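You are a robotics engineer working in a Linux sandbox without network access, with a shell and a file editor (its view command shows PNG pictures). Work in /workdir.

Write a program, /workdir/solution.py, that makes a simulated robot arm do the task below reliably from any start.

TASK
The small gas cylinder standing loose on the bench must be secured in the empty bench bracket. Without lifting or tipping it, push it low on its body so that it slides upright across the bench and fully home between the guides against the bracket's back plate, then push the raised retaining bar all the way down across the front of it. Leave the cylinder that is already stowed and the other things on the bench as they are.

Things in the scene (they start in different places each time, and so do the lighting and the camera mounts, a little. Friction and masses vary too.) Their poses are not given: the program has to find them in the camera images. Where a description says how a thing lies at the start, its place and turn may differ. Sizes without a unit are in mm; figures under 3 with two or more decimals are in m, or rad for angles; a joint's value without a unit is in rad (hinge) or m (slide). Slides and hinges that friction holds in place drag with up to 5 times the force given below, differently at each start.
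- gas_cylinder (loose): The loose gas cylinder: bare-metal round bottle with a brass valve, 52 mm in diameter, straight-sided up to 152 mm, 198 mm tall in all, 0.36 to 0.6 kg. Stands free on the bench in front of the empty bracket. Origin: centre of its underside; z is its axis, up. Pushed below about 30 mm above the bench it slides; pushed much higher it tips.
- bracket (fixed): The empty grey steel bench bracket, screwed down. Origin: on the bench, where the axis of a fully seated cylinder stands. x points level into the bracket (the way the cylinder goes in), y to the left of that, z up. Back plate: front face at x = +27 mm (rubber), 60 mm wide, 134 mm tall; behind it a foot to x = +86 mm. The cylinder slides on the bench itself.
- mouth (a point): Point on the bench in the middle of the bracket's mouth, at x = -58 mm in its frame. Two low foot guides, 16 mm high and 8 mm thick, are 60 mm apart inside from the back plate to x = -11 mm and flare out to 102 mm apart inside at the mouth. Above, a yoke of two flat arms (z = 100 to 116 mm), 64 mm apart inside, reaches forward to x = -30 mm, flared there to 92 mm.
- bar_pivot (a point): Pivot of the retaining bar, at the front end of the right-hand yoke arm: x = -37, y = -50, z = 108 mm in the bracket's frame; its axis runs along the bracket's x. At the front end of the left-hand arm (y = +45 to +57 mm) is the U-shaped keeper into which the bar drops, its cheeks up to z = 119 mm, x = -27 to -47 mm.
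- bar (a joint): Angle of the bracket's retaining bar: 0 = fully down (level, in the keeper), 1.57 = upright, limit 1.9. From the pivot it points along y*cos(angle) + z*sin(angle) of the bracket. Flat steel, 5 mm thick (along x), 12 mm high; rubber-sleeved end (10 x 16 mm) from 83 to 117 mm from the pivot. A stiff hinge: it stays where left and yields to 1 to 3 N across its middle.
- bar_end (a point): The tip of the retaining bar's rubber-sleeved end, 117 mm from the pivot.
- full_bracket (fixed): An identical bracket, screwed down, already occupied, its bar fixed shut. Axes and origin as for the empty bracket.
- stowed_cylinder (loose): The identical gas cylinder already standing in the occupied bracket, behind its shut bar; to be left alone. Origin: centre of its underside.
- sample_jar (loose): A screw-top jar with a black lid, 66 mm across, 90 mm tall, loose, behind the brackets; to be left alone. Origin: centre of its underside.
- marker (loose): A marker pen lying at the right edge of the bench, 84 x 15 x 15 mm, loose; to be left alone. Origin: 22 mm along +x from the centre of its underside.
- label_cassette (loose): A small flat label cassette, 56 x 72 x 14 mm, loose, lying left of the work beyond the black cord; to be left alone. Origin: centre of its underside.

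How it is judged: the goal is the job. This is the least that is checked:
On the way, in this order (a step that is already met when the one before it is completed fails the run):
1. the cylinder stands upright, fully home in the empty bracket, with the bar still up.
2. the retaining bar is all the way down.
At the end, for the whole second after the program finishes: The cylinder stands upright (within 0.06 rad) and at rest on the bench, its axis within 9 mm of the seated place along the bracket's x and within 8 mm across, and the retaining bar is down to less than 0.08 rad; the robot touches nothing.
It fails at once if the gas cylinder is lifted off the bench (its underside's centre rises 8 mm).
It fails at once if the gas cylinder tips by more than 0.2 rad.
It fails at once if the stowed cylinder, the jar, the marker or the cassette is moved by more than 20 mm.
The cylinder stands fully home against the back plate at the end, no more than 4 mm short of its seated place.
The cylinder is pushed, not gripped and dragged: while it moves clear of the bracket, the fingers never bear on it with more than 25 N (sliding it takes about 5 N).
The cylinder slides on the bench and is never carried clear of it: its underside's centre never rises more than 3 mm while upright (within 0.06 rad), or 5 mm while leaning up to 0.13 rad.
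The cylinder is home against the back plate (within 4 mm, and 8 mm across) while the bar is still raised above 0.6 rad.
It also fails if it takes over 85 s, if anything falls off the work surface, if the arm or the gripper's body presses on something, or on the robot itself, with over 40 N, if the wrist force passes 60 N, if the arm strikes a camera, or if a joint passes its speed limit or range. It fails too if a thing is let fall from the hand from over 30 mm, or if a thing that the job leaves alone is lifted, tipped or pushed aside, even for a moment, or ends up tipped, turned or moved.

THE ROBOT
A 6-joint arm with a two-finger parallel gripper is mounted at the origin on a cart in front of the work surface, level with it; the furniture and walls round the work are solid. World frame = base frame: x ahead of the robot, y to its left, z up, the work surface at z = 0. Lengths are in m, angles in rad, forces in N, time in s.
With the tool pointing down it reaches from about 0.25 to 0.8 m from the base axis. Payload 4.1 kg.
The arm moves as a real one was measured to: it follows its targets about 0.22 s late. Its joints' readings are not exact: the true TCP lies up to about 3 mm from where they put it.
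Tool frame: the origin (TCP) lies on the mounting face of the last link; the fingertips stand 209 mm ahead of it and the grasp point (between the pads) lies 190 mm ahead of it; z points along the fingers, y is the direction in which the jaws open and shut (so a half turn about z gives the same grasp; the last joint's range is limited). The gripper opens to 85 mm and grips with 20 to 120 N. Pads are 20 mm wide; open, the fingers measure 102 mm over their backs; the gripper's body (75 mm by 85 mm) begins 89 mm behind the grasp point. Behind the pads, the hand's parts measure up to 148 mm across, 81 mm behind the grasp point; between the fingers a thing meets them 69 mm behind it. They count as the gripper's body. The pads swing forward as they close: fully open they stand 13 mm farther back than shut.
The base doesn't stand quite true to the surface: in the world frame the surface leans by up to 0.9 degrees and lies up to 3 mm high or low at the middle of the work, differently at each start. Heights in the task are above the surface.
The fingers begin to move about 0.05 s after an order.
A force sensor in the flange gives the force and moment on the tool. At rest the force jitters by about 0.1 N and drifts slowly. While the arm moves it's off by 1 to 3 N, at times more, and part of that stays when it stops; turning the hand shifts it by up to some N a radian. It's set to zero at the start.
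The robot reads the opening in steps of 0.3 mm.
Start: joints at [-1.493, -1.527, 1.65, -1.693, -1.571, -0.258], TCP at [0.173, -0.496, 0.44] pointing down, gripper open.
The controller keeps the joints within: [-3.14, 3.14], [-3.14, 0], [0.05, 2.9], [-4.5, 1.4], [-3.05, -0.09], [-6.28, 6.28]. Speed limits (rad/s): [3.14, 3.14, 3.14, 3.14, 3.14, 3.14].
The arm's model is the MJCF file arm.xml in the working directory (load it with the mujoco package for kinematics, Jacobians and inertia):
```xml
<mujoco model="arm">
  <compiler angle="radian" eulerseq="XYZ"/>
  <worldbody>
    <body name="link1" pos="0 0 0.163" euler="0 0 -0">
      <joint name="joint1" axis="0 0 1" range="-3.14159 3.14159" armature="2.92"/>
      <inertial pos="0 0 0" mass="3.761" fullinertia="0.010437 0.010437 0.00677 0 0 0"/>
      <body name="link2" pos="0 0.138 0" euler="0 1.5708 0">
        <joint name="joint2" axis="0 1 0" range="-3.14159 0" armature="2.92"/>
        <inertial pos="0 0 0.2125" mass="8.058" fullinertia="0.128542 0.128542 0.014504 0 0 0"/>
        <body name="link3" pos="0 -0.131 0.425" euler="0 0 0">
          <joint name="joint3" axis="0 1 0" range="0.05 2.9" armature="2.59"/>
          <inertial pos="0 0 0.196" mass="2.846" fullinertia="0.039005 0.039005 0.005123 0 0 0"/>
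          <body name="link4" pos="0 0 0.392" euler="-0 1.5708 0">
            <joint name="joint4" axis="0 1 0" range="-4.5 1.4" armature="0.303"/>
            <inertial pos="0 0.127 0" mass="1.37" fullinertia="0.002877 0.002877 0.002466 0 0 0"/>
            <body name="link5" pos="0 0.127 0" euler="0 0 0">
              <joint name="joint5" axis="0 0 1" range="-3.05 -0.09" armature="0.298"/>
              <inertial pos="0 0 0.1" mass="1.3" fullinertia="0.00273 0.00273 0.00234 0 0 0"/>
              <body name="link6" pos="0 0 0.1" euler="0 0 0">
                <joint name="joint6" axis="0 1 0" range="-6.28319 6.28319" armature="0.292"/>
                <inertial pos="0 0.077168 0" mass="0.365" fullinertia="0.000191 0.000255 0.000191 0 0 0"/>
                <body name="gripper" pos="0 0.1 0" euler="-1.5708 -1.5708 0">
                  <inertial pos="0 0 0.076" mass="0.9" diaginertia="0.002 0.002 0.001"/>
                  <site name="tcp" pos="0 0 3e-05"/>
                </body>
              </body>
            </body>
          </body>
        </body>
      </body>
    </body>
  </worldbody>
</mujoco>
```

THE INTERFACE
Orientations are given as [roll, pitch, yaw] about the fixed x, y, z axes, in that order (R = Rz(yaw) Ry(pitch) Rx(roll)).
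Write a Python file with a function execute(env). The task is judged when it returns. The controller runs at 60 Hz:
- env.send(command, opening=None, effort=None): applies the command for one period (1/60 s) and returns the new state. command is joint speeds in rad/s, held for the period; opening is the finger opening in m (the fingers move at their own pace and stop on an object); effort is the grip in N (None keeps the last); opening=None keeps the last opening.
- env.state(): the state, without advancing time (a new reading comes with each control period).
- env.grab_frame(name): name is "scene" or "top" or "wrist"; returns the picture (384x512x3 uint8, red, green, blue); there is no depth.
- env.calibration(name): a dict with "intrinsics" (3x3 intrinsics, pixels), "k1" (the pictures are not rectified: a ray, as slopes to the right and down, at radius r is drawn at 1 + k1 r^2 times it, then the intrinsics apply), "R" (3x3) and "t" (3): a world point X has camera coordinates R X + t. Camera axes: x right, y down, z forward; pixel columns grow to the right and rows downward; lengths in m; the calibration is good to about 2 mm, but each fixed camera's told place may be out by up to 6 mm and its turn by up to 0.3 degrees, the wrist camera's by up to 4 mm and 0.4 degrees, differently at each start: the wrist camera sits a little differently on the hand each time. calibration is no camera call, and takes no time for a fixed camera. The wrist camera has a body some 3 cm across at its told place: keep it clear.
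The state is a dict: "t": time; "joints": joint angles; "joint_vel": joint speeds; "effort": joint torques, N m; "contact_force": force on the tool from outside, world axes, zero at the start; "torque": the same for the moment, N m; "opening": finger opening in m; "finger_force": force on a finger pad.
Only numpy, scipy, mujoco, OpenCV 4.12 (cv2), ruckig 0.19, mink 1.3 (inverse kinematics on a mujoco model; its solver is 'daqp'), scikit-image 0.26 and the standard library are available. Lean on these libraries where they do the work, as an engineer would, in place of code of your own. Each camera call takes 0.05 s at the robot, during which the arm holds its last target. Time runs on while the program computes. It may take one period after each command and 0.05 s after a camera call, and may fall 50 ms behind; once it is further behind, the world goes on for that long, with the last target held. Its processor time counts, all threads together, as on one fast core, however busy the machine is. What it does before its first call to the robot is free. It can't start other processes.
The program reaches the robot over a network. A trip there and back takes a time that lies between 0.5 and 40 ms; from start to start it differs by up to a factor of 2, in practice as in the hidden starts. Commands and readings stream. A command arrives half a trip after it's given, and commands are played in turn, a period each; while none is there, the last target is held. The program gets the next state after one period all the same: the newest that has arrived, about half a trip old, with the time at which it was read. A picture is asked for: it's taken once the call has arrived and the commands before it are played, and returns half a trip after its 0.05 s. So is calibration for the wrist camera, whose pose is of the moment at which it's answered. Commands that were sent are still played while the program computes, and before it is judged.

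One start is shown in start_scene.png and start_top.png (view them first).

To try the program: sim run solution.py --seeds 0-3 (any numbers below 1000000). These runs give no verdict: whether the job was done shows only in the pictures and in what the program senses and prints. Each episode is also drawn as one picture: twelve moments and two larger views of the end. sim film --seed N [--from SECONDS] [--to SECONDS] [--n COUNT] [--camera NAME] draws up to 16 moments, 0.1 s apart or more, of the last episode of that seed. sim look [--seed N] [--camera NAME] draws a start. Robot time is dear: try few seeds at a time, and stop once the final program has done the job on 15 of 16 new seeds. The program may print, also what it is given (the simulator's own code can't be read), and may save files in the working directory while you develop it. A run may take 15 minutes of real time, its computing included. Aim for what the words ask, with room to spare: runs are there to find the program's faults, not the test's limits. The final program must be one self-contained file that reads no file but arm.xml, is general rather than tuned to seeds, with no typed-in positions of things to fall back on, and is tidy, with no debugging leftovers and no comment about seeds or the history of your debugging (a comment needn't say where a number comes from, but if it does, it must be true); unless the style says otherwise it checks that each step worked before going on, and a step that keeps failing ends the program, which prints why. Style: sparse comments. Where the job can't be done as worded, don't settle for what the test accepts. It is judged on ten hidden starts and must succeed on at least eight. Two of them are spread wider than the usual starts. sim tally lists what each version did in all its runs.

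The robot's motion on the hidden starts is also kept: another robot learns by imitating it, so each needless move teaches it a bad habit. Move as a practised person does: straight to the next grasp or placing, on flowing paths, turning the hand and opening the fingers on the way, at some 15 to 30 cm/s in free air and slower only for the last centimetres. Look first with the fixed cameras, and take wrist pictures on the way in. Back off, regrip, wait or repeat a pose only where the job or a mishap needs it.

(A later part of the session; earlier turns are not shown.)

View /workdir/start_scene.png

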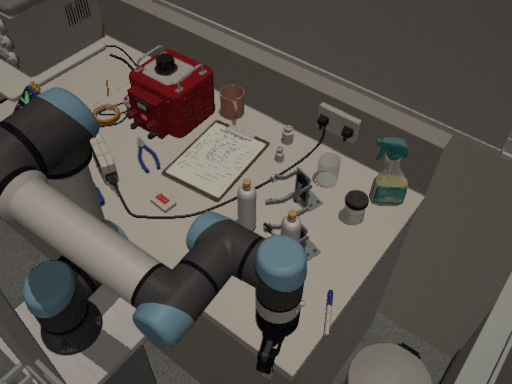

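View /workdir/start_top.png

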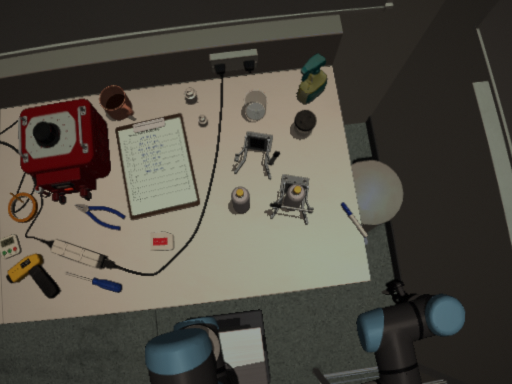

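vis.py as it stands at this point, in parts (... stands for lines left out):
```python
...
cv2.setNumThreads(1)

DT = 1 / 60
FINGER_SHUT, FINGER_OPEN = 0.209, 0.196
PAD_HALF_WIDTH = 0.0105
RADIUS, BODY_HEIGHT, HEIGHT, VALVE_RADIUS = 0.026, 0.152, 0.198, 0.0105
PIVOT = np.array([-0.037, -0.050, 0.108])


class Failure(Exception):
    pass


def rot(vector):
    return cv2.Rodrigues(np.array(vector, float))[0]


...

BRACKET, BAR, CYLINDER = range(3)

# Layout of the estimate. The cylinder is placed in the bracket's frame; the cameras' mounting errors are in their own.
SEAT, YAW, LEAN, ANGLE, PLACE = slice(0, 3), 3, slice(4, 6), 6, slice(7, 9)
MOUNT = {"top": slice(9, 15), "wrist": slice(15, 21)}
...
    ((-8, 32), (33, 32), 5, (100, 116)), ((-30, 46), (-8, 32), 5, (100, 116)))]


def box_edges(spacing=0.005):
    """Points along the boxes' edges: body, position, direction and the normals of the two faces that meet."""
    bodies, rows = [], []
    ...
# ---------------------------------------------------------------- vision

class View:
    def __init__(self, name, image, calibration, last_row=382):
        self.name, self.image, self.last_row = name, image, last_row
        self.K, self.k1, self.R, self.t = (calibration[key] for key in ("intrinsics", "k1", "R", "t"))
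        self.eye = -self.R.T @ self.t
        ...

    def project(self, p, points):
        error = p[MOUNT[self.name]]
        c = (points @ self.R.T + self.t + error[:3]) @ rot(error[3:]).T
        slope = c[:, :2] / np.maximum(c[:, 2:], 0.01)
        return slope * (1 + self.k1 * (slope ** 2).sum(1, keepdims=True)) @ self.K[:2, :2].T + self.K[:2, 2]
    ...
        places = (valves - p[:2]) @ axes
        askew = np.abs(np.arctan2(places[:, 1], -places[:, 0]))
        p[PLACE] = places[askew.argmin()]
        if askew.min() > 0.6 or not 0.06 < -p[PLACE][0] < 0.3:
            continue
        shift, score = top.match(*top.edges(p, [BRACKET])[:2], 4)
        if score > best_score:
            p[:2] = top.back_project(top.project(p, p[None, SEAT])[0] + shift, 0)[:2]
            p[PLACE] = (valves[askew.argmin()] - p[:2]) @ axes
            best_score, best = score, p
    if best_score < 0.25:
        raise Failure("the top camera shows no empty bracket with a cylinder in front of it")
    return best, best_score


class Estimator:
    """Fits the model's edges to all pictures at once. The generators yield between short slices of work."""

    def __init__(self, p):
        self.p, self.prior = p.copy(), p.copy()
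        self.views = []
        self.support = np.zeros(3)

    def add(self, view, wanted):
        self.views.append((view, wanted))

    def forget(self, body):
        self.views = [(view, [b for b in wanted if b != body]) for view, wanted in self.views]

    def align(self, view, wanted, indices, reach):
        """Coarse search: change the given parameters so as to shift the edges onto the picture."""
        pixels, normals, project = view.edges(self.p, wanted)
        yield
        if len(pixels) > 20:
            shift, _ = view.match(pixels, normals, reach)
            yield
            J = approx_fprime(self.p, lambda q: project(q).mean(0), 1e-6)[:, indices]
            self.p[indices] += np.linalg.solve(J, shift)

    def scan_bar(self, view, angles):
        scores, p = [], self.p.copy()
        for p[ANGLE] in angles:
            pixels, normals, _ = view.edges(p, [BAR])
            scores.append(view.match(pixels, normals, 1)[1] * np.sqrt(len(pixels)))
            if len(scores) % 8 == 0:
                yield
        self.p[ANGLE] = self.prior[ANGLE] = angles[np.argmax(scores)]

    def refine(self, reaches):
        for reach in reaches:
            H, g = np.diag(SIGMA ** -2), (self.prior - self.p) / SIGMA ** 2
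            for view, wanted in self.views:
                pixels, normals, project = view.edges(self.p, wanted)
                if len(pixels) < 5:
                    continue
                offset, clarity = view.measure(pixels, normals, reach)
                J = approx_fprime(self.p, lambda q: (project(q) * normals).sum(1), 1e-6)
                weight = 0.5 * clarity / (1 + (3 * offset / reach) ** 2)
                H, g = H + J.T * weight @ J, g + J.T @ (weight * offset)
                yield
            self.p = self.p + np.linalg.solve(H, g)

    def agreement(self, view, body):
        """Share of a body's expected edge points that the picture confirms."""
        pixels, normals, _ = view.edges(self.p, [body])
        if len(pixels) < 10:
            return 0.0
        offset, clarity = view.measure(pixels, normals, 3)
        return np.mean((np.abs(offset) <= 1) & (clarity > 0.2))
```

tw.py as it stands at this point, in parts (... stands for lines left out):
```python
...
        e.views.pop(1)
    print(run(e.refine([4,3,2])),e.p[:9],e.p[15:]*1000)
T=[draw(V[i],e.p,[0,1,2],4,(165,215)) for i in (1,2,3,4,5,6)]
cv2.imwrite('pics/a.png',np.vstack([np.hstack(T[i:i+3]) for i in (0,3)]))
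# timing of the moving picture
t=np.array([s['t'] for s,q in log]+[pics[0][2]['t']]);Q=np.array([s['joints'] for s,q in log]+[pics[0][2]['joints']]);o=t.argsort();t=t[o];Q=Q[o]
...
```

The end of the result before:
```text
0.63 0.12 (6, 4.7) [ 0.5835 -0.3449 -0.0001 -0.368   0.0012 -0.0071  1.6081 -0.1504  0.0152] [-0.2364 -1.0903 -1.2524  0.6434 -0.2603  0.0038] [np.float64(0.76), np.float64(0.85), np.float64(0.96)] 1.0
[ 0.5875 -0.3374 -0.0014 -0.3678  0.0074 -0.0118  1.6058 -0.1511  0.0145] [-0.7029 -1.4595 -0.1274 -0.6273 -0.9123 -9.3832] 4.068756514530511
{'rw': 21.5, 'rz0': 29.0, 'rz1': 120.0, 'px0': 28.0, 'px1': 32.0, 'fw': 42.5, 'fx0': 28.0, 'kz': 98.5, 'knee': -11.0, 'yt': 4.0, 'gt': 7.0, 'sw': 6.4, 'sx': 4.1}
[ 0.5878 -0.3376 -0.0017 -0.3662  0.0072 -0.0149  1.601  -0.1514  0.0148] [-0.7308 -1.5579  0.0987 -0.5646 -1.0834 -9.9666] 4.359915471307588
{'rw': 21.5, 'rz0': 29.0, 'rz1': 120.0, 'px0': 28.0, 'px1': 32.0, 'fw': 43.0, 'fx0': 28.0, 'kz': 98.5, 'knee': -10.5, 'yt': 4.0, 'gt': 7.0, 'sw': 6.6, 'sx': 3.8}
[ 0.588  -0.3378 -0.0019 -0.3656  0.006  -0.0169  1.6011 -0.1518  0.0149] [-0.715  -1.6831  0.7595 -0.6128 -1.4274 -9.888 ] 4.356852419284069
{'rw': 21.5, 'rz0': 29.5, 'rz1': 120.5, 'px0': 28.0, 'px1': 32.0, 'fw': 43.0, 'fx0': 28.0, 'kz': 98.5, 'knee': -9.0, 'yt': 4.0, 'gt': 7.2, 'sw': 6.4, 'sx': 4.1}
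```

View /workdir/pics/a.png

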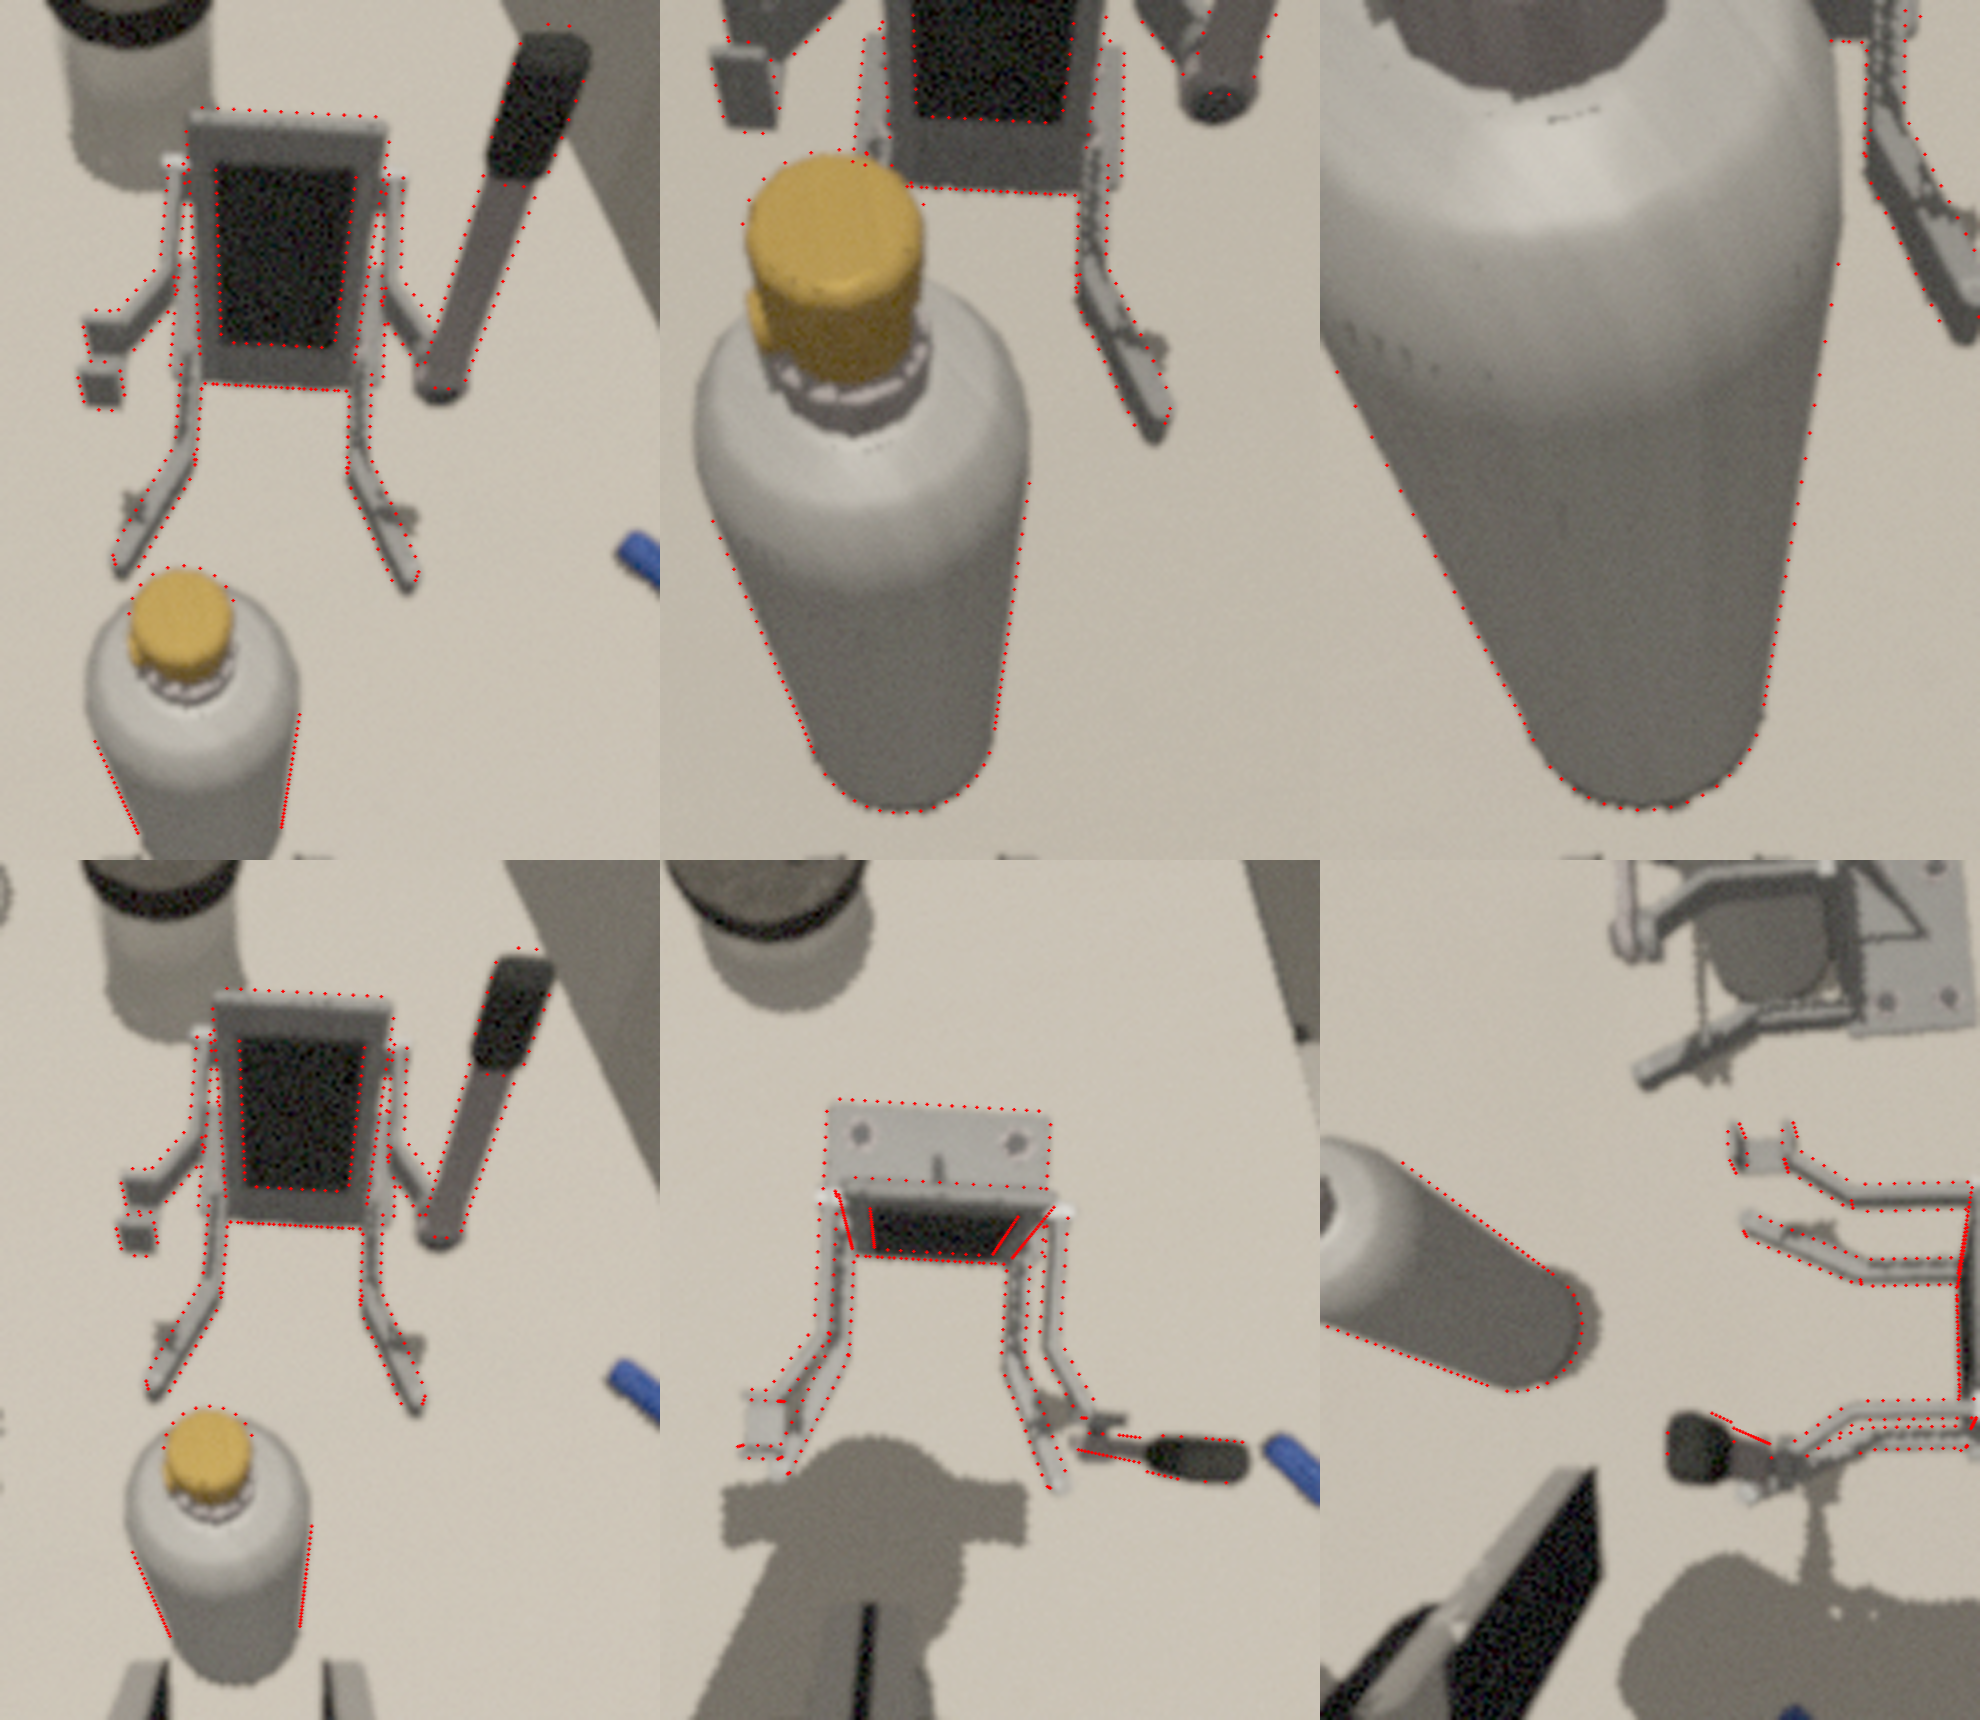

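```bash
cd /workdir; python - <<'E'
s=open('vis.py').read()
s='"""Slide the loose gas cylinder into the empty bracket with two fingertips, then press the retaining bar down."""\n'+s
s=s.replace("import os\n","import os\nfrom collections import deque\n")
s=s.replace("FINGER_SHUT, FINGER_OPEN = 0.209, 0.196\nPAD_HALF_WIDTH = 0.0105\n","FINGER_NARROW, FINGER_OPEN = 0.2085, 0.196\nPAD_HALF_WIDTH, FINGER_THICKNESS = 0.0105, 0.008\n")
s=s.replace("""PIVOT = np.array([-0.037, -0.050, 0.108])
""","""PIVOT = np.array([-0.037, -0.050, 0.108])

PUSH_OPENING, PUSH_HEIGHT = 0.026, 0.019
NEST = np.sqrt(RADIUS ** 2 - (PUSH_OPENING / 2) ** 2)
TILT, LEAST_TILT = np.radians([35, 24])
BAR_ARM, BAR_PLANE = 0.087, -0.030
FREE_SPEED, CREEP_SPEED, ACCELERATION = 0.28, 0.01, 0.6
ATTEMPTS = 3
""")
a=s.index("# Layout of");b=s.index("def box(")
s=s[:a]+'''# Layout of the estimate. PLACE is the cylinder in the bracket's frame, DELAY the timing error of a picture.
SEAT, YAW, LEAN, ANGLE, PLACE, DELAY = [0, 1, 2], 3, [4, 5], 6, [7, 8], 9
MOUNT = {"top": slice(10, 16), "wrist": slice(16, 22)}
SIGMA = np.r_[0.02, 0.02, 0.003, 0.1, 0.006, 0.006, 0.3, 0.02, 0.02, 0.006,
              [0.004] * 3, [0.003] * 3, [0.002] * 3, [0.003] * 3]


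'''+s[b:]
a=s.index("BOXES = [");b=s.index("def box_edges")
s=s[:a]+'''BOXES = [
    box(BRACKET, (27, 28), (-21.5, 21.5), (29, 120)),
    box(BRACKET, (28, 32), (-30, 30), (0, 134)),
    box(BRACKET, (30, 86), (-42.5, 42.5), (0, 4)),
    box(BRACKET, (-47, -44), (45, 57), (99, 119)),
    box(BRACKET, (-30, -27), (45, 57), (99, 119)),
    box(BAR, (-2.5, 2.5), (0, 83), (-6, 6)),
    box(BAR, (-4.2, 4.2), (83, 116), (-6.8, 6.8)),
] + [wall(*part, side) for side in (1, -1) for part in (
    ((-11, 30), (30, 30), 7.5, (0, 16)), ((-58, 51), (-11, 30), 7.5, (0, 16)),
    ((-11, 32), (32, 32), 4, (100, 116)), ((-30, 46), (-11, 32), 4, (100, 116)))]


'''+s[b:]
s=s.replace("""last_row=382):
        self.name, self.image, self.last_row = name, image, last_row""","""last_row=381, velocity=np.zeros(3)):
        self.name, self.image, self.last_row, self.velocity = name, image, last_row, velocity""")
s=s.replace("c = (points @ self.R.T +","c = ((points - p[DELAY] * self.velocity) @ self.R.T +")
s=s.replace("    return best, best_score","    return best").replace("p[None, SEAT]","p[None, :3]").replace("not 0.06 < -p[PLACE][0] < 0.3","not 0.06 < -p[PLACE[0]] < 0.3")
s=s[:s.index("class Estimator")]+'''class Estimator:
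    """Iterated Kalman filter on the model's edges. Its generators yield between short slices of work."""

    def __init__(self, p):
        self.p, self.covariance = p, np.diag(SIGMA ** 2)

    def reset(self, indices, values):
        self.p[indices] = values
        self.covariance[indices, :] = self.covariance[:, indices] = 0
        self.covariance[indices, indices] = SIGMA[indices] ** 2

    def scan_bar(self, view, angles):
        scores, p = [], self.p.copy()
        for p[ANGLE] in angles:
            pixels, normals, _ = view.edges(p, [BAR])
            scores.append(view.match(pixels, normals, 1)[1] * np.sqrt(len(pixels)))
        self.reset(ANGLE, angles[np.argmax(scores)])

    def update(self, view, wanted, search=None):
        """Fit the wanted bodies to a picture, after an optional coarse search (bodies, two parameters, pixels)."""
        self.reset(DELAY, 0)
        self.covariance[SEAT, SEAT] += 0.0007 ** 2
        information, p = np.linalg.inv(self.covariance), self.p.copy()
        yield
        if search:
            bodies, indices, reach = search
            pixels, normals, project = view.edges(p, bodies)
            if len(pixels) > 20:
                J = approx_fprime(p, lambda q: project(q).mean(0), 1e-6)[:, indices]
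                yield
                p[indices] += np.linalg.solve(J, view.match(pixels, normals, reach)[0])
        for reach in (5, 4, 3, 2, 2) if view.name == "wrist" else (3, 2, 2):
            yield
            pixels, normals, project = view.edges(p, wanted)
            if len(pixels) < 20:
                return
            offset, clarity = view.measure(pixels, normals, reach)
            J = approx_fprime(p, lambda q: (project(q) * normals).sum(1), 1e-6)
            weight = 0.3 * clarity / (1 + (3 * offset / reach) ** 2)
            H = information + J.T * weight @ J
            p = p + np.linalg.solve(H, information @ (self.p - p) + J.T @ (weight * offset))
        self.p, self.covariance = p, np.linalg.inv(H)

    def agreement(self, view, body):
        """Share of a body's expected edge points that the picture confirms."""
        pixels, normals, _ = view.edges(self.p, [body])
        if len(pixels) < 10:
            return 0.0
        offset, clarity = view.measure(pixels, normals, 4)
        return np.mean((np.abs(offset) <= 1.5) & (clarity > 0.2))

    def pose(self, x, y, z, yaw=0.0, tilt=TILT):
        """A hand pose given in the bracket's frame."""
        R, origin = frames(self.p)
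        return np.r_[origin[BRACKET] + R[BRACKET] @ [x, y, z], self.p[YAW] + yaw, tilt]

    def local(self, pose):
        R, origin = frames(self.p)
        return (pose[:3] - origin[BRACKET]) @ R[BRACKET]


def finish(job):
    for _ in job:
        pass


# ---------------------------------------------------------------- motion

# A hand pose is x, y, z of the middle of the fingertips' leading edges, then yaw and forward tilt.
LEADING_EDGE = np.array([PAD_HALF_WIDTH, 0, FINGER_NARROW])
METRIC = np.array([1, 1, 1, 0.15, 0.15])


def spline(poses, degree=2):
    degree = min(degree, len(poses) - 1)
    knots = np.r_[[0] * degree, np.linspace(0, 1, len(poses) - degree + 1), [1] * degree]
    return BSpline(knots, np.array(poses), degree)(np.linspace(0, 1, 300))


class Arm:
    def __init__(self, env, model):
        self.env, self.model, self.data = env, model, mujoco.MjData(model)
        self.history = deque([env.state()], 40)
        self.target = self.history[-1]["joints"].copy()
        self.pose, self.speed = self.measured(), 0.0
        self.opening = None
        self.bias = np.zeros(3)
        self.job = None
        position, R = self.flange(self.target)
        told = env.calibration("wrist")
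        self.camera = {**told, "R": told["R"] @ R, "t": told["t"] + told["R"] @ position}

    def flange(self, joints):
        self.data.qpos[:] = joints
        mujoco.mj_kinematics(self.model, self.data)
        return self.data.site_xpos[0].copy(), self.data.site_xmat[0].reshape(3, 3).copy()

    def measured(self):
        position, R = self.flange(self.history[-1]["joints"])
        return np.r_[position + R @ LEADING_EDGE, np.arctan2(R[1, 0], R[0, 0]), np.arcsin(R[2, 0])]

    def force(self, samples=3):
        return np.mean([state["contact_force"] for state in list(self.history)[-samples:]], 0) - self.bias

    def solve(self, pose, joints, iterations=3):
        wanted = Rotation.from_euler("ZYX", [pose[3], -pose[4], np.pi]).as_matrix()
        J = np.zeros((6, 6))
        for _ in range(iterations):
            position, R = self.flange(joints)
            mujoco.mj_comPos(self.model, self.data)
            mujoco.mj_jacSite(self.model, self.data, J[:3], J[3:], 0)
            error = np.r_[pose[:3] - wanted @ LEADING_EDGE - position, Rotation.from_matrix(wanted @ R.T).as_rotvec()]
            step = np.linalg.solve(J.T @ J + 1e-5 * np.eye(6), J.T @ error)
            joints = joints + step / max(1, np.abs(step).max() / 0.2)
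        return joints

    def step(self, pose):
        limits = self.model.jnt_range
        joints = np.clip(self.solve(pose, self.target), limits[:, 0] + 0.03, limits[:, 1] - 0.03)
        velocity = (joints - self.target) / DT
        velocity /= max(1, np.abs(velocity).max() / 2.5)
        self.target, self.pose = self.target + velocity * DT, pose
        self.history.append(self.env.send(velocity, self.opening, 100))
        if self.job and next(self.job, True):
            self.job = None

    def settle(self, seconds=0.0):
        """Stand for the given time and until the background job is done."""
        ticks = round(seconds / DT)
        while ticks > 0 or self.job:
            self.step(self.pose)
            ticks, self.speed = ticks - 1, 0.0

    def follow(self, path, speeds=FREE_SPEED, end_speed=0.0, shift=None, stop=None):
        """Move along a path, easing in the correction shift(). Returns True if stop() ended the move."""
        steps = np.diff(path, axis=0) * METRIC
        lengths = np.linalg.norm(steps, axis=1) + 1e-9
        along = np.r_[0, np.cumsum(lengths)]
        curvature = np.linalg.norm(np.diff(steps / lengths[:, None], axis=0), axis=1) / lengths[1:]
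        limit = np.minimum(speeds, np.r_[FREE_SPEED, np.sqrt(ACCELERATION / (curvature + 1e-6)), end_speed])
        run_up = 2 * ACCELERATION * along
        squared = np.minimum.accumulate((limit ** 2 + run_up)[::-1])[::-1] - run_up
        done, offset = 0.0, np.zeros(5)
        while done < along[-1]:
            self.speed = min(np.sqrt(max(np.interp(done, along, squared), 0.005 ** 2)), self.speed + ACCELERATION * DT)
            done += self.speed * DT
            if shift:
                offset += 0.12 * (shift() - offset)
            self.step(np.array([np.interp(done, along, column) for column in path.T]) + offset)
            if stop and stop():
                self.pose, self.speed = self.measured(), 0.0
                return True
        return False

    def travel(self, path, **options):
        if self.follow(path, stop=lambda: np.linalg.norm(self.force()) > 15, **options):
            back = path[max(np.linalg.norm(path - self.pose, axis=1).argmin() - 30, 0)]
            self.job = None
            self.follow(spline([self.pose, back]))
            raise Failure("the hand ran into something in what should be free air")

    def picture(self):
        """A wrist picture, placed by the joint readings of the moment at which it was taken."""
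        image = self.env.grab_frame("wrist")
        self.history.append(self.env.state())
        times, joints = (np.array([state[key] for state in self.history]) for key in ("t", "joints"))
        poses = [self.flange([np.interp(times[-1] - age, times, q) for q in joints.T]) for age in (0.058, 0.048)]
        (position, R), (later, _) = poses
        R = self.camera["R"] @ R.T
        tips = self.camera["intrinsics"] @ (self.camera["R"] @ LEADING_EDGE + self.camera["t"])
        return View("wrist", image, {**self.camera, "R": R, "t": self.camera["t"] - R @ position},
                    tips[1] / tips[2] - 10, (later - position) / 0.01)


class EndStop:
    """Fires when the force against the motion rises above the sliding drag near the expected end, or is too high."""

    def __init__(self, arm, end, direction, limit):
        self.arm, self.end, self.direction, self.limit = arm, end[:3], direction, limit
        self.drag = deque([0.0], 15)

    def remaining(self):
        return (self.end - self.arm.measured()[:3]) @ self.direction

    def __call__(self):
        force = self.arm.force(2)
        resistance = -force @ self.direction
        if self.remaining() > 0.005:
            self.drag.append(resistance)
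        elif resistance > np.median(self.drag) + 6:
            return True
        return np.linalg.norm(force) > self.limit


# ---------------------------------------------------------------- the job

class Task:
    def __init__(self, env, model):
        self.arm = arm = Arm(env, model)
        top = View("top", env.grab_frame("top"), env.calibration("top"))
        pads = PadView("wrist", env.grab_frame("wrist"), arm.camera)
        self.scene = scene = Estimator(survey(top))
        scene.scan_bar(top, np.arange(0.8, 1.95, 0.04))
        finish(scene.update(top, [BRACKET, BAR, CYLINDER]))
        finish(scene.update(pads, [], ([], [MOUNT["wrist"].start, MOUNT["wrist"].start + 1], 12)))
        self.view = top

    def look(self, search=None):
        self.view = self.arm.picture()
        yield from self.scene.update(self.view, [BRACKET, BAR, CYLINDER], search)

    def look_on_the_way_down(self, heights):
        for height in heights:
            while self.arm.measured()[2] > height:
                yield
            yield from self.look(([BRACKET, CYLINDER], SEAT[:2], 14) if self.view.name == "top" else None)

    def pushing(self, x, y, yaw=0.0, tilt=TILT, rise=0.0):
        """The hand pose that holds a cylinder at (x, y) between the fingertips."""
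        return self.scene.pose(x - NEST * np.cos(yaw), y - NEST * np.sin(yaw), PUSH_HEIGHT + rise, yaw, tilt)

    def behind_cylinder(self, gap, tilt, rise=0.0):
        x, y = self.scene.p[PLACE]
        yaw = 0.6 * np.arctan2(-y, max(-0.04 - x, 0.05))
        return self.pushing(x - gap * np.cos(yaw), y - gap * np.sin(yaw), yaw, tilt, rise)

    def approach(self):
        arm = self.arm
        # Close to the base the hand stands steeper, so that the elbow need not fold too far.
        for tilt in np.linspace(TILT, LEAST_TILT, 6):
            if arm.solve(self.behind_cylinder(0.025, tilt), arm.target, 15)[2] < 2.68:
                break
        entry = self.behind_cylinder(0.006, tilt)
        height = arm.pose[2] - entry[2]
        way = [(0.04, height), (0.025, 0.5 * height), (0.03, 0.0)]
        path = spline([arm.pose] + [self.behind_cylinder(gap, tilt, rise) for gap, rise in way] + [entry], 3)
        arm.opening = PUSH_OPENING
        arm.job = self.look_on_the_way_down([0.19, 0.11])
        arm.travel(path, speeds=np.interp(path[:, 2] - entry[2], [0.002, 0.08], [0.05, FREE_SPEED]), end_speed=0.04,
                   shift=lambda: self.behind_cylinder(0.006, tilt) - entry)
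        arm.settle()
        if self.scene.agreement(self.view, CYLINDER) < 0.4:
            raise Failure("the wrist camera does not confirm where the cylinder stands")

    def push(self):
        """Slide the cylinder to the back plate. Returns whether it came to a stop where the plate should be."""
        arm, scene = self.arm, self.scene
        start, tilt = scene.p[PLACE[0]], arm.pose[4]
        marks = [x for x in (-0.045, -0.02) if x > start + 0.015]
        path = spline([arm.pose, self.behind_cylinder(0, tilt), self.behind_cylinder(-0.008, tilt)]
                      + [self.pushing(x, 0) for x in marks] + [self.pushing(max(0.01, start + 0.012), 0)])
        home, ahead = self.pushing(0, 0), frames(scene.p)[0][BRACKET][:, 0]
        x = (path[:, :3] - home[:3]) @ ahead
        speeds = np.minimum(np.interp(x - start, [0.003, 0.02], [0.04, 0.1]),
                            np.interp(x, [-0.05, -0.012, -0.004], [0.1, 0.04, CREEP_SPEED]))
        arm.bias = arm.bias + arm.force(10)
        stop = EndStop(arm, home, ahead, 16)
        stopped = arm.follow(path, speeds, stop=stop)
        scene.reset(PLACE, [min(-stop.remaining(), 0), 0])
        return stopped and stop.remaining() < 0.005

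    def on_bar(self, angle, x=BAR_PLANE):
        """The hand pose in which the shut fingertips bear on the bar's sleeve."""
        y, z = PIVOT[1:] + rot([angle, 0, 0])[1:, 1:] @ [BAR_ARM, 0.008]
        overhang = BAR_PLANE - (PIVOT[0] - 0.005)
        return self.scene.pose(x, y - FINGER_THICKNESS, z + overhang * np.tan(TILT))

    def lead_angle(self):
        angle = self.scene.p[ANGLE]
        return angle + 0.14 + 0.25 * max(angle - np.pi / 2, 0)

    def rise_to_bar(self):
        """Back out and rise to just in front of the raised bar, looking at the cylinder on the way."""
        arm, scene = self.arm, self.scene
        x, y, z = scene.local(arm.pose)

        def look():
            arm.opening = PUSH_OPENING
            while arm.measured()[2] < 0.05:
                yield
            arm.opening = 0.0
            while arm.measured()[2] < 0.09:
                yield
            scene.reset(ANGLE, scene.p[ANGLE])
            yield from self.look(([CYLINDER], PLACE, 8))

        def goal():
            return self.on_bar(self.lead_angle(), min(x, -NEST) - 0.03)

        end = goal()
        path = spline([arm.pose, scene.pose(x - 0.035, y, z), scene.pose(x - 0.045, y, 0.12),
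                       self.on_bar(self.lead_angle(), x - 0.048), end])
        arm.job = look()
        arm.follow(path, end_speed=0.08, shift=lambda: goal() - end)
        arm.settle()

    def seat_cylinder(self):
        for _ in range(ATTEMPTS):
            self.approach()
            felt = self.push()
            self.rise_to_bar()
            x, y = self.scene.p[PLACE]
            if felt and x > -0.0035 and abs(y) < 0.007:
                return
            print(f"The cylinder is not home: {-1000 * x:.0f} mm short, {1000 * y:.0f} mm across, end stop felt: {felt}.")
        raise Failure("the cylinder would not go home")

    def close_bar(self):
        arm, scene = self.arm, self.scene
        for attempt in range(ATTEMPTS):
            lead = self.lead_angle()
            angles = np.linspace(lead, -0.1, int(lead / 0.1) + 3)
            before = [self.on_bar(lead, BAR_PLANE - 0.025)] if attempt else []
            path = spline([arm.pose] + before + [self.on_bar(angle) for angle in angles])
            down, up = self.on_bar(0), frames(scene.p)[0][BRACKET][:, 2]
            speeds = np.interp((path[:, :3] - down[:3]) @ up, [0.004, 0.012, 0.045], [CREEP_SPEED, 0.04, 0.13])
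            arm.bias = arm.bias + arm.force(10)
            stop = EndStop(arm, down, -up, 28)
            felt = arm.follow(path, speeds, stop=stop)
            scene.reset(ANGLE, np.arcsin(np.clip(stop.remaining() / BAR_ARM, 0, 1)))
            x, y, z = scene.local(arm.pose)
            arm.follow(spline([arm.pose, scene.pose(x - 0.01, y, z + 0.025), scene.pose(x - 0.045, y, z + 0.05)]))
            arm.settle(0.15)
            finish(self.look())
            if felt and scene.p[ANGLE] < 0.05 and scene.agreement(self.view, BAR) > 0.3:
                return
            scene.scan_bar(self.view, np.arange(0, 1.95, 0.04))
            print(f"The bar is not confirmed down: seen at {scene.p[ANGLE]:.2f} rad, end stop felt: {felt}.")
        raise Failure("the bar would not go down")


def execute(env):
    model = mujoco.MjModel.from_xml_path("arm.xml")
    try:
        task = Task(env, model)
        task.seat_cylinder()
        task.close_bar()
        print("Done: the cylinder is home and the bar is down.")
    except Failure as failure:
        print(f"Stopped: {failure}.")
'''
s=s.replace("import os\n","")
open('solution.py','w').write(s)
E
cat > mkdev.py <<'E'
# builds dev.py: solution.py plus logging
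s=open('solution.py').read()
s+='''
import pickle,time
_LOG=dict(steps=[],views=[],ev=[]);_T=[None]
_step=Arm.step
def step(self,pose):
    n=len(_LOG['steps']);_LOG['steps'].append(None);_LOG['steps'][n]=(self.history[-1],pose,self.measured(),self.bias,self.target);_step(self,pose)
Arm.step=step
_upd=Estimator.update
def upd(self,view,wanted,search=None):
    p0=self.p.copy();yield from _upd(self,view,wanted,search)
    _LOG['views'].append((type(view).__name__,view.name,view.image,dict(intrinsics=view.K,k1=view.k1,R=view.R,t=view.t),view.last_row,view.velocity,p0,self.p.copy(),len(_LOG['steps'])))
Estimator.update=upd
def wrap(name):
    f=getattr(Task,name)
    def g(self):
        r=f(self);_LOG['ev'].append((name,len(_LOG['steps']),r,self.scene.p.copy()));return r
    setattr(Task,name,g)
for n in('approach','push','rise_to_bar','close_bar'):wrap(n)
_ex=execute
def execute(env):
    try:_ex(env)
    finally:
        _LOG['end']=[(env.grab_frame(c),env.calibration(c)) for c in('top','scene')]
        f='data/run_%.2f.pkl'%time.time();pickle.dump(_LOG,open(f,'wb'));print(f)
'''
open('dev.py','w').write(s)
E
cat > an.py <<'E'
import sys,glob,pickle
from solution import *
np.set_printoptions(precision=1,suppress=True,linewidth=190)
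def draw(view,p,z=2):
    im=cv2.resize((255*(view.image[:250,96:416,::-1]/255)**.7).astype(np.uint8),None,fx=z,fy=z,interpolation=cv2.INTER_CUBIC)
    for q in view.edges(p,[0,1,2])[0]: cv2.circle(im,tuple(np.round(((q-[96,0]+.5)*z-.5)*16).astype(int).tolist()),14,(0,0,255),-1,cv2.LINE_AA,4)
    return im
def load(f): return pickle.load(open(f,'rb'))
def report(f,trace=False):
    L=load(f);S=L['steps'];t=np.array([s[0]['t'] for s in S]);F=np.array([s[0]['contact_force']-s[3] for s in S]);M=np.array([s[2] for s in S]);Q=np.array([s[0]['joints'] for s in S])
    print('==',f,'T %.1f..%.1f'%(t[0],t[-1]),'q3max %.2f'%Q[:,2].max(),'gaps',(np.diff(t)[np.diff(t)>.04]*1000));I=[]
    for k,name,im,c,lr,v,p0,p,n in L['views']:
        if k=='PadView':continue
        V=View(name,im,c,lr,v);e=Estimator(p);print('  ',name,n,'seat',p[:3]*1e3,'yaw,lean,bar',p[3:7]*1e3,'cyl',p[7:9]*1e3,'delay %.1f'%(p[9]*1e3),'v %.2f'%np.linalg.norm(v),'agree',np.array([100*e.agreement(V,b) for b in range(3)]).round())
        if name=='wrist':I.append(draw(V,p))
    last=0
    for name,n,r,p in L['ev']:
        e=Estimator(p);R=frames(p)[0][0];loc=np.array([e.local(m) for m in M])*1e3;f_=F@R;n=min(n,len(S)-1)
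        print('  ',name,r,'t %.1f'%t[n],'tip',loc[n],'tilt %.0f'%np.degrees(M[n,4]),'Fmin',f_[last:n+1].min(0),'Fmax',f_[last:n+1].max(0), ('zmin %.1f'%loc[last:n,2].min()))
        if trace:
            for i in range(last,n,trace): print('      %.2f'%t[i],loc[i],f_[i],'%.1f %.1f'%(S[i][0]['opening']*1e3,S[i][0]['finger_force']))
        last=n
    return I
if __name__=='__main__':
    fs=sorted(glob.glob('data/run_*'))[-int(sys.argv[1]):]
    I=[report(f,int(sys.argv[2]) if len(sys.argv)>2 else 0) for f in fs]
    I=[(i+[np.zeros((500,640,3),np.uint8)]*4)[:4] for i in I]
    cv2.imwrite('pics/a.png',np.vstack([np.hstack(i) for i in I[-4:]]))
E
python mkdev.py; sim run dev.py --seeds 3; python an.py 1 4
```

```text
seed 3: ran (12.77 s, 0.14 s of it while the program computed)
  peaks (forces smoothed over 0.04 s; joint_speed as a share of its limit): {'wrist_N': 18.04, 'joint_speed': 0.37}
  printed:
    Done: the cylinder is home and the bar is down.
    data/run_1799214359.59.pkl
seed 3 drawn, picture: /workdir/pics/film_14_3.png
1 run
== data/run_1799214359.59.pkl T 0.0..11.2 q3max 2.64 gaps [316.7  91.7 100.   91.7]
   top 0 seat [ 583.5 -345.2   -0. ] yaw,lean,bar [-370.9    1.3   -4.3 1609.2] cyl [-150.3   14.9] delay 0.0 v 0.00 agree [83. 98. 92.]
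   wrist 107 seat [ 586.6 -338.2   -3.6] yaw,lean,bar [-363.2    3.9   -6.  1610.2] cyl [-150.3   15.2] delay -2.9 v 0.19 agree [90. 97. 92.]
   wrist 132 seat [ 588.2 -336.8   -4.5] yaw,lean,bar [-360.7    5.3   -6.9 1610.8] cyl [-151.    15.1] delay 2.0 v 0.24 agree [93.  0. 89.]
   wrist 414 seat [ 588.  -338.    -5.8] yaw,lean,bar [-361.7    5.1   -6.4 1613.5] cyl [-1.   0.5] delay 0.6 v 0.25 agree [88. 78. 81.]
   wrist 643 seat [ 588.  -338.4   -5.5] yaw,lean,bar [-361.3    5.2   -6.6  -28.9] cyl [-0.8  0.7] delay 0.1 v 0.05 agree [88. 79. 74.]
   approach None t 3.2 tip [-189.3   17.9   25.5] tilt 33 Fmin [-2.2 -1.8 -3.6] Fmax [1.7 1.1 2. ] zmin 26.3
      0.00 [-324.6 -301.5  239.3] [0. 0. 0.] 85.4 0.0
      0.37 [-324.6 -301.5  239.4] [-0.   0.1 -0. ] 85.4 0.0
      0.43 [-324.5 -301.4  239.4] [-0.2 -0.2 -0.3] 78.1 0.0
      0.50 [-324.3 -300.8  239.3] [-0.1 -1.3 -0.1] 68.2 0.0
      0.57 [-323.7 -298.9  239.2] [-0.2 -0.7  0.2] 58.2 0.0
      0.63 [-322.4 -295.5  239.2] [-0.1 -1.2  0.4] 48.3 0.0
      0.70 [-320.5 -290.1  239.1] [ 0.1 -0.7 -0.2] 38.4 0.0
      0.77 [-317.8 -282.6  239.1] [-0.7 -1.3 -1.3] 28.2 0.0
      0.83 [-314.2 -273.   238.9] [-0.9  0.7 -1.7] 25.9 0.0
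      0.90 [-309.9 -261.1  238.7] [-0.3  0.6 -1.3] 25.9 0.0
      0.97 [-304.9 -247.6  238.4] [-1.  -0.1 -1.1] 25.9 0.0
      1.03 [-299.6 -233.   237.9] [-1.   0.2 -1.9] 25.9 0.0
      1.10 [-294.  -217.7  237.3] [ 0.3  0.3 -1.1] 25.9 0.0
      1.17 [-288.4 -202.1  236.4] [-0.4  0.8 -0.8] 25.9 0.0
      1.23 [-282.6 -186.2  235.4] [-1.2  0.3  0.4] 25.9 0.0
      1.30 [-276.8 -170.4  234.1] [-0.2 -0.7 -0.5] 25.9 0.0
      1.37 [-271.  -154.4  232.5] [-0.9 -1.1  1.8] 25.9 0.0
      1.43 [-265.1 -138.5  230.7] [0.2 0.6 0.8] 25.9 0.0
      1.50 [-259.2 -122.6  228.5] [-1.5 -0.5 -1.7] 25.9 0.0
      1.57 [-253.3 -106.8  226. ] [-0.5 -1.6  0.2] 25.9 0.0
      1.63 [-247.3  -91.   223. ] [-1.1 -1.3  0.2] 25.9 0.0
      1.70 [-241.3  -75.4  219.3] [-0.1  0.2  1.4] 25.9 0.0
      1.77 [-235.2  -60.   214.8] [-0.3 -0.5  1.1] 25.9 0.0
      1.83 [-229.2  -45.1  209.1] [-0.2 -1.8  0.2] 25.9 0.0
      1.90 [-223.5  -31.3  202.4] [-0.3 -0.8 -1.9] 25.9 0.0
      2.04 [-213.9   -8.5  185. ] [-1.8 -0.7 -0.1] 25.9 0.0
      2.11 [-211.    -1.4  176.6] [-2.   0.2 -1. ] 25.9 0.0
      2.17 [-208.9    3.4  170. ] [-1.5  0.2 -0.8] 25.9 0.0
      2.24 [-207.     6.6  162. ] [-0.7  0.3  0.9] 25.9 0.0
      2.31 [-205.2    8.8  150.9] [ 0.3 -0.1 -0. ] 25.9 0.0
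      2.38 [-203.7   10.8  136.5] [-1.   0.   0.8] 25.9 0.0
      2.44 [-202.4   12.3  120.1] [-0.6 -1.3  0.4] 25.9 0.0
      2.59 [-200.6   15.    84.6] [ 0.2 -0.2 -3.6] 25.9 0.0
      2.66 [-200.4   16.    73.9] [-0.2  0.1 -2.4] 25.9 0.0
      2.73 [-199.9   16.5   65.5] [-0.2  0.2 -0.7] 25.9 0.0
      2.79 [-199.1   16.9   57.4] [-0.2 -0.9 -0.4] 25.9 0.0
      2.86 [-198.    17.2   49.5] [-0.3 -0.4 -0.5] 25.9 0.0
      2.92 [-196.5   17.5   42.4] [-1.  -0.5 -1.5] 25.9 0.0
      2.99 [-194.8   17.8   36.3] [-1.  -0.3 -1. ] 25.9 0.0
      3.06 [-192.8   17.9   31.2] [-1.2 -0.8 -0.9] 25.9 0.0
      3.12 [-190.5   17.9   27.2] [-1.8 -0.2 -1.1] 25.9 0.0
   push True t 6.4 tip [-19.4  -0.1  18.9] tilt 35 Fmin [-10.8  -0.4  -0.3] Fmax [0.9 1.8 5.9] zmin 18.9
      3.16 [-189.3   17.9   25.5] [ 0.1  0.3 -0.2] 25.9 0.0
      3.23 [-186.5   17.8   23. ] [ 0.9 -0.2  0.4] 25.9 0.0
      3.29 [-183.7   17.6   21.3] [ 0.4  0.1 -0.1] 25.9 0.0
      3.36 [-181.    17.4   20.3] [ 0.6 -0.3 -0.2] 25.9 0.0
      3.42 [-178.2   17.3   19.7] [-0.1  0.2  0.3] 25.9 0.0
      3.49 [-175.5   17.    19.4] [0.6 0.2 0.6] 25.9 0.0
      3.56 [-172.8   16.8   19.2] [-1.6  0.7  1. ] 25.9 0.8
      3.62 [-169.9   16.6   19. ] [-2.4  0.4  0.8] 25.9 1.2
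      3.69 [-166.4   16.1   19. ] [-2.6  0.9  1.3] 25.9 1.2
      3.76 [-162.3   15.5   19. ] [-2.7  1.3  1.6] 25.9 1.2
      3.83 [-157.4   14.8   19. ] [-2.2  1.3  1.2] 25.9 1.2
      3.89 [-151.8   13.8   19. ] [-2.7  1.2  1.5] 25.9 1.2
      3.96 [-145.8   12.8   19. ] [-2.3  0.9  1.9] 25.9 1.2
      4.03 [-139.6   11.8   19. ] [-1.9  0.5  1.5] 25.9 1.3
      4.09 [-133.2   10.8   19. ] [-2.8  0.8  2.5] 25.9 1.3
      4.16 [-126.8    9.7   19. ] [-1.7  1.2  1.6] 25.9 1.3
      4.22 [-120.3    8.7   19. ] [-1.9  1.2  2. ] 25.9 1.3
      4.29 [-113.8    7.6   19. ] [-1.9  1.1  2.4] 25.9 1.4
      4.36 [-107.3    6.5   19. ] [-2.2 -0.4  2.1] 25.9 1.4
      4.42 [-100.8    5.5   19. ] [-2.9  1.1  2.5] 25.9 1.4
      4.49 [-94.2   4.5  19.1] [-3.1  1.3  2.5] 25.9 1.4
      4.56 [-87.7   3.5  19.1] [-3.1  1.1  1.9] 25.9 1.4
      4.62 [-81.2   2.6  19. ] [-3.7  1.2  2.7] 25.9 1.5
      4.69 [-74.7   1.7  19.1] [-2.6  0.9  2.8] 25.9 1.5
      4.76 [-68.6   1.   19.1] [-3.1  1.   1.6] 25.9 1.5
      4.83 [-62.9   0.5  19.1] [-3.4  1.3  2.2] 25.9 1.5
      4.89 [-57.7   0.3  19. ] [-3.2  1.4  2.2] 25.9 1.5
      4.96 [-52.8   0.   19.1] [-3.2  0.4  2.1] 25.9 1.5
      5.03 [-48.5  -0.   19.1] [-2.   0.5  1.9] 25.9 1.5
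      5.09 [-44.5  -0.1  19.1] [-2.3 -0.1  2.6] 25.9 1.5
      5.16 [-41.   -0.2  19.1] [-2.5  0.1  2.4] 25.9 1.6
      5.22 [-37.8  -0.1  19.1] [-2.7 -0.4  2.6] 25.9 1.6
      5.29 [-35.   -0.1  19.1] [-2.7  0.6  2.2] 25.9 1.6
      5.36 [-32.7  -0.1  19.1] [-2.7  0.6  3.1] 25.9 1.6
      5.42 [-30.9  -0.1  19.1] [-3.1  0.4  3.1] 25.9 1.6
      5.49 [-29.3  -0.1  19.1] [-2.7  0.3  2.6] 25.9 1.6
      5.56 [-28.1  -0.1  19.1] [-2.6  0.5  2.7] 25.9 1.6
      5.62 [-27.2  -0.1  19.1] [-2.8  0.4  2.8] 25.9 1.7
      5.69 [-26.3  -0.1  19.1] [-3.   0.5  2.8] 25.9 1.6
      5.76 [-25.5  -0.1  19.1] [-2.6  0.7  3.1] 25.9 1.6
      5.83 [-24.8  -0.1  19.1] [-2.6  0.7  2.8] 25.9 1.7
      5.89 [-24.1  -0.1  19.1] [-3.2  0.8  2.7] 25.9 1.7
      5.96 [-23.4  -0.1  19.1] [-2.8  0.4  2.7] 25.9 1.7
      6.03 [-22.8  -0.1  19.1] [-3.2  0.4  2.7] 25.9 1.7
      6.09 [-22.1  -0.1  19.1] [-3.2  0.6  2.8] 25.9 1.7
      6.16 [-21.4  -0.1  19.1] [-3.   0.5  2.8] 25.9 1.7
      6.22 [-20.8  -0.1  19. ] [-3.4  0.5  2.8] 25.9 1.7
      6.29 [-20.1  -0.1  19.1] [-4.8  0.8  3.5] 25.9 2.4
      6.36 [-19.5  -0.1  18.9] [-9.2  1.1  5.4] 25.9 4.3
   rise_to_bar None t 7.8 tip [-62.3 -66.2 184.8] tilt 35 Fmin [-17.   -0.8  -1.9] Fmax [2.5 1.8 9.5] zmin 20.1
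      6.38 [-19.6   1.1  20.2] [-10.8   1.1   5.9] 25.9 4.9
      6.44 [-19.1   1.1  20.1] [-16.7   1.3   9. ] 25.9 7.4
      6.51 [-19.1   1.   20.1] [-12.9   0.9   8.2] 25.9 5.8
      6.58 [-20.    1.   20.3] [-1.5  0.8  2.5] 25.9 1.3
      6.64 [-22.2   1.   20.6] [1.1 1.2 0.6] 25.9 0.0
      6.71 [-26.3   1.   21.3] [ 0.7  0.9 -0.3] 25.9 0.0
      6.78 [-31.8   1.   23.3] [ 1.3  1.2 -0.1] 25.9 0.0
      6.84 [-37.9   0.9  27.1] [ 0.3  0.5 -1.6] 25.9 0.0
      6.91 [-43.7   0.9  33.2] [ 1.2  0.4 -0.7] 25.9 0.0
      6.97 [-48.9   0.8  41.7] [ 0.6  1.  -0.7] 25.9 0.0
      7.04 [-53.    0.6  53.1] [ 1.2 -0.6 -1. ] 25.9 0.0
      7.11 [-56.1  -0.1  66.7] [ 1.4  1.6 -0.7] 25.9 0.0
      7.17 [-58.4  -2.   81.8] [ 0.   0.2 -0.7] 21.1 0.0
      7.32 [-61.7 -12.4 115. ] [0.1 0.3 0.4] 1.0 0.0
      7.38 [-62.7 -19.2 129.1] [ 0.5 -0.2  1.1] 0.0 0.0
      7.45 [-63.8 -25.1 139.5] [0.1 1.3 0.3] 0.0 0.0
      7.52 [-64.6 -32.6 149.7] [ 1.5  1.6 -1.4] 0.0 0.0
      7.58 [-64.8 -41.7 160.1] [ 0.8  0.4 -0.1] 0.0 0.0
      7.65 [-64.5 -51.3 170.1] [ 0.2 -0.2  0.7] 0.0 0.0
      7.72 [-63.5 -60.3 179. ] [ 0.5 -0.8  0.5] 0.0 0.0
   close_bar None t 11.2 tip [-68.   28.6 169.3] tilt 35 Fmin [-4.7 -5.1 -1.7] Fmax [ 1.7  1.8 13.8] zmin 123.8
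      7.77 [-62.4 -65.9 184.6] [ 0.1 -0.3  0.2] 0.0 0.0
      7.83 [-60.1 -72.1 190.6] [ 0.8 -0.7  0.3] 0.0 0.0
      7.90 [-57.  -76.3 194.6] [-0.6 -0.5  1.2] 0.0 0.0
      7.97 [-52.8 -78.9 197.1] [-0.4  0.4  0.2] 0.0 0.0
      8.03 [-47.3 -80.1 198.5] [ 0.1 -0.2  0.1] 0.0 0.0
      8.10 [-41.7 -80.4 199.5] [ 0.6  0.3 -0.2] 0.0 0.0
      8.17 [-37.2 -79.7 200.1] [ 0.7 -0.1 -0.8] 0.0 0.0
      8.23 [-34.3 -77.9 200.7] [ 0.1  0.2 -0.3] 0.0 0.0
      8.30 [-32.5 -74.7 201.4] [-0.2 -0.1  0.6] 0.0 0.0
      8.37 [-31.4 -69.6 202.1] [ 0.9 -0.5  0.2] -0.0 1.1
      8.43 [-31.  -63.5 202.4] [-3.1 -4.6  1.5] -0.0 2.2
      8.50 [-30.6 -56.3 202.6] [-3.3 -4.2  1.8] -0.0 2.4
      8.57 [-30.3 -48.4 202. ] [-3.2 -3.3  2.1] -0.0 2.6
      8.63 [-30.1 -40.3 200.6] [-4.2 -3.1  3.4] -0.0 2.7
      8.70 [-30.  -32.2 198.5] [-3.7 -2.8  3.9] -0.0 2.7
      8.77 [-29.9 -24.2 195.6] [-4.1 -2.1  4. ] -0.0 2.7
      8.83 [-29.8 -16.6 191.9] [-3.9 -1.8  4.7] -0.0 2.7
      8.90 [-29.8  -9.3 187.4] [-2.  -2.2  3.8] -0.0 2.6
      8.97 [-29.7  -2.6 182.2] [-0.7 -1.1  3.6] -0.0 2.5
      9.03 [-29.7   3.6 176.4] [-1.1  0.1  3.8] -0.0 2.4
      9.10 [-29.7   9.1 170.3] [-0.  -0.3  3.8] -0.0 2.2
      9.17 [-29.7  13.7 164.2] [-0.  -0.8  4.4] -0.0 2.0
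      9.23 [-29.7  17.3 158.5] [-0.3 -1.1  3.2] -0.0 1.9
      9.30 [-29.7  20.2 153.2] [-0.2 -2.   4. ] -0.0 1.8
      9.37 [-29.8  22.4 148.6] [-0.7 -1.9  3.1] -0.0 1.8
      9.43 [-29.8  24.  144.5] [-0.5 -2.1  3.5] -0.0 1.7
      9.50 [-29.8  25.3 140.9] [ 0.8 -2.6  4.2] -0.0 1.7
      9.57 [-29.8  26.2 138. ] [ 0.7 -2.6  4.1] -0.0 1.7
      9.63 [-29.8  26.9 135.6] [-0.4 -1.9  3.7] -0.0 1.7
      9.70 [-29.9  27.4 133.5] [-0.2 -2.4  3.6] -0.0 1.7
      9.77 [-29.9  27.7 131.9] [ 0.2 -1.9  4.1] -0.0 1.7
      9.83 [-29.9  28.  130.7] [ 0.  -2.3  3.7] -0.0 1.7
      9.90 [-29.9  28.2 129.6] [ 0.1 -2.2  4. ] -0.0 1.7
      9.97 [-29.9  28.3 128.7] [-0.  -2.2  3.6] -0.0 1.8
      10.03 [-29.9  28.4 128. ] [-0.5 -1.5  3.7] -0.0 1.7
      10.10 [-29.9  28.5 127.3] [-0.  -1.4  3.7] -0.0 1.7
      10.17 [-29.9  28.6 126.6] [-0.1 -1.7  3.9] -0.0 1.7
      10.23 [-29.9  28.7 125.9] [-0.  -2.3  3.9] -0.0 1.7
      10.30 [-29.9  28.7 125.2] [-0.2 -2.3  4.1] -0.0 1.7
      10.37 [-29.8  28.7 124.7] [-1.7 -2.   6.4] -0.0 3.2
      10.43 [-29.6  28.7 124.3] [-2.8 -2.   9. ] -0.0 4.6
      10.50 [-29.5  28.7 124. ] [-4.1 -1.8 12.5] -0.0 6.1
      10.57 [-29.3  28.7 123.8] [-4.4 -1.3 12.7] -0.0 6.6
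      10.63 [-29.5  28.7 124.2] [-1.3 -1.7  6.3] -0.0 3.1
      10.70 [-30.3  28.7 125.2] [ 0.8  0.2 -0.9] -0.0 0.1
      10.77 [-31.8  28.8 127.8] [ 0.6  0.5 -1.5] 0.0 0.0
      10.83 [-34.4  28.8 132.3] [-0.2  1.1 -0.9] 0.0 0.0
      10.90 [-38.6  28.7 138.5] [ 0.5  0.1 -1.2] 0.0 0.0
      10.97 [-44.4  28.6 146. ] [ 0.8  0.6 -0.6] 0.0 0.0
      11.03 [-51.2  28.5 153.6] [ 0.1  0.3 -0.3] 0.0 0.0
      11.10 [-57.9  28.5 160.2] [ 0.4  0.8 -0.2] 0.0 0.0
      11.17 [-63.7  28.5 165.6] [-0.3  0.7 -0.6] 0.0 0.0
```

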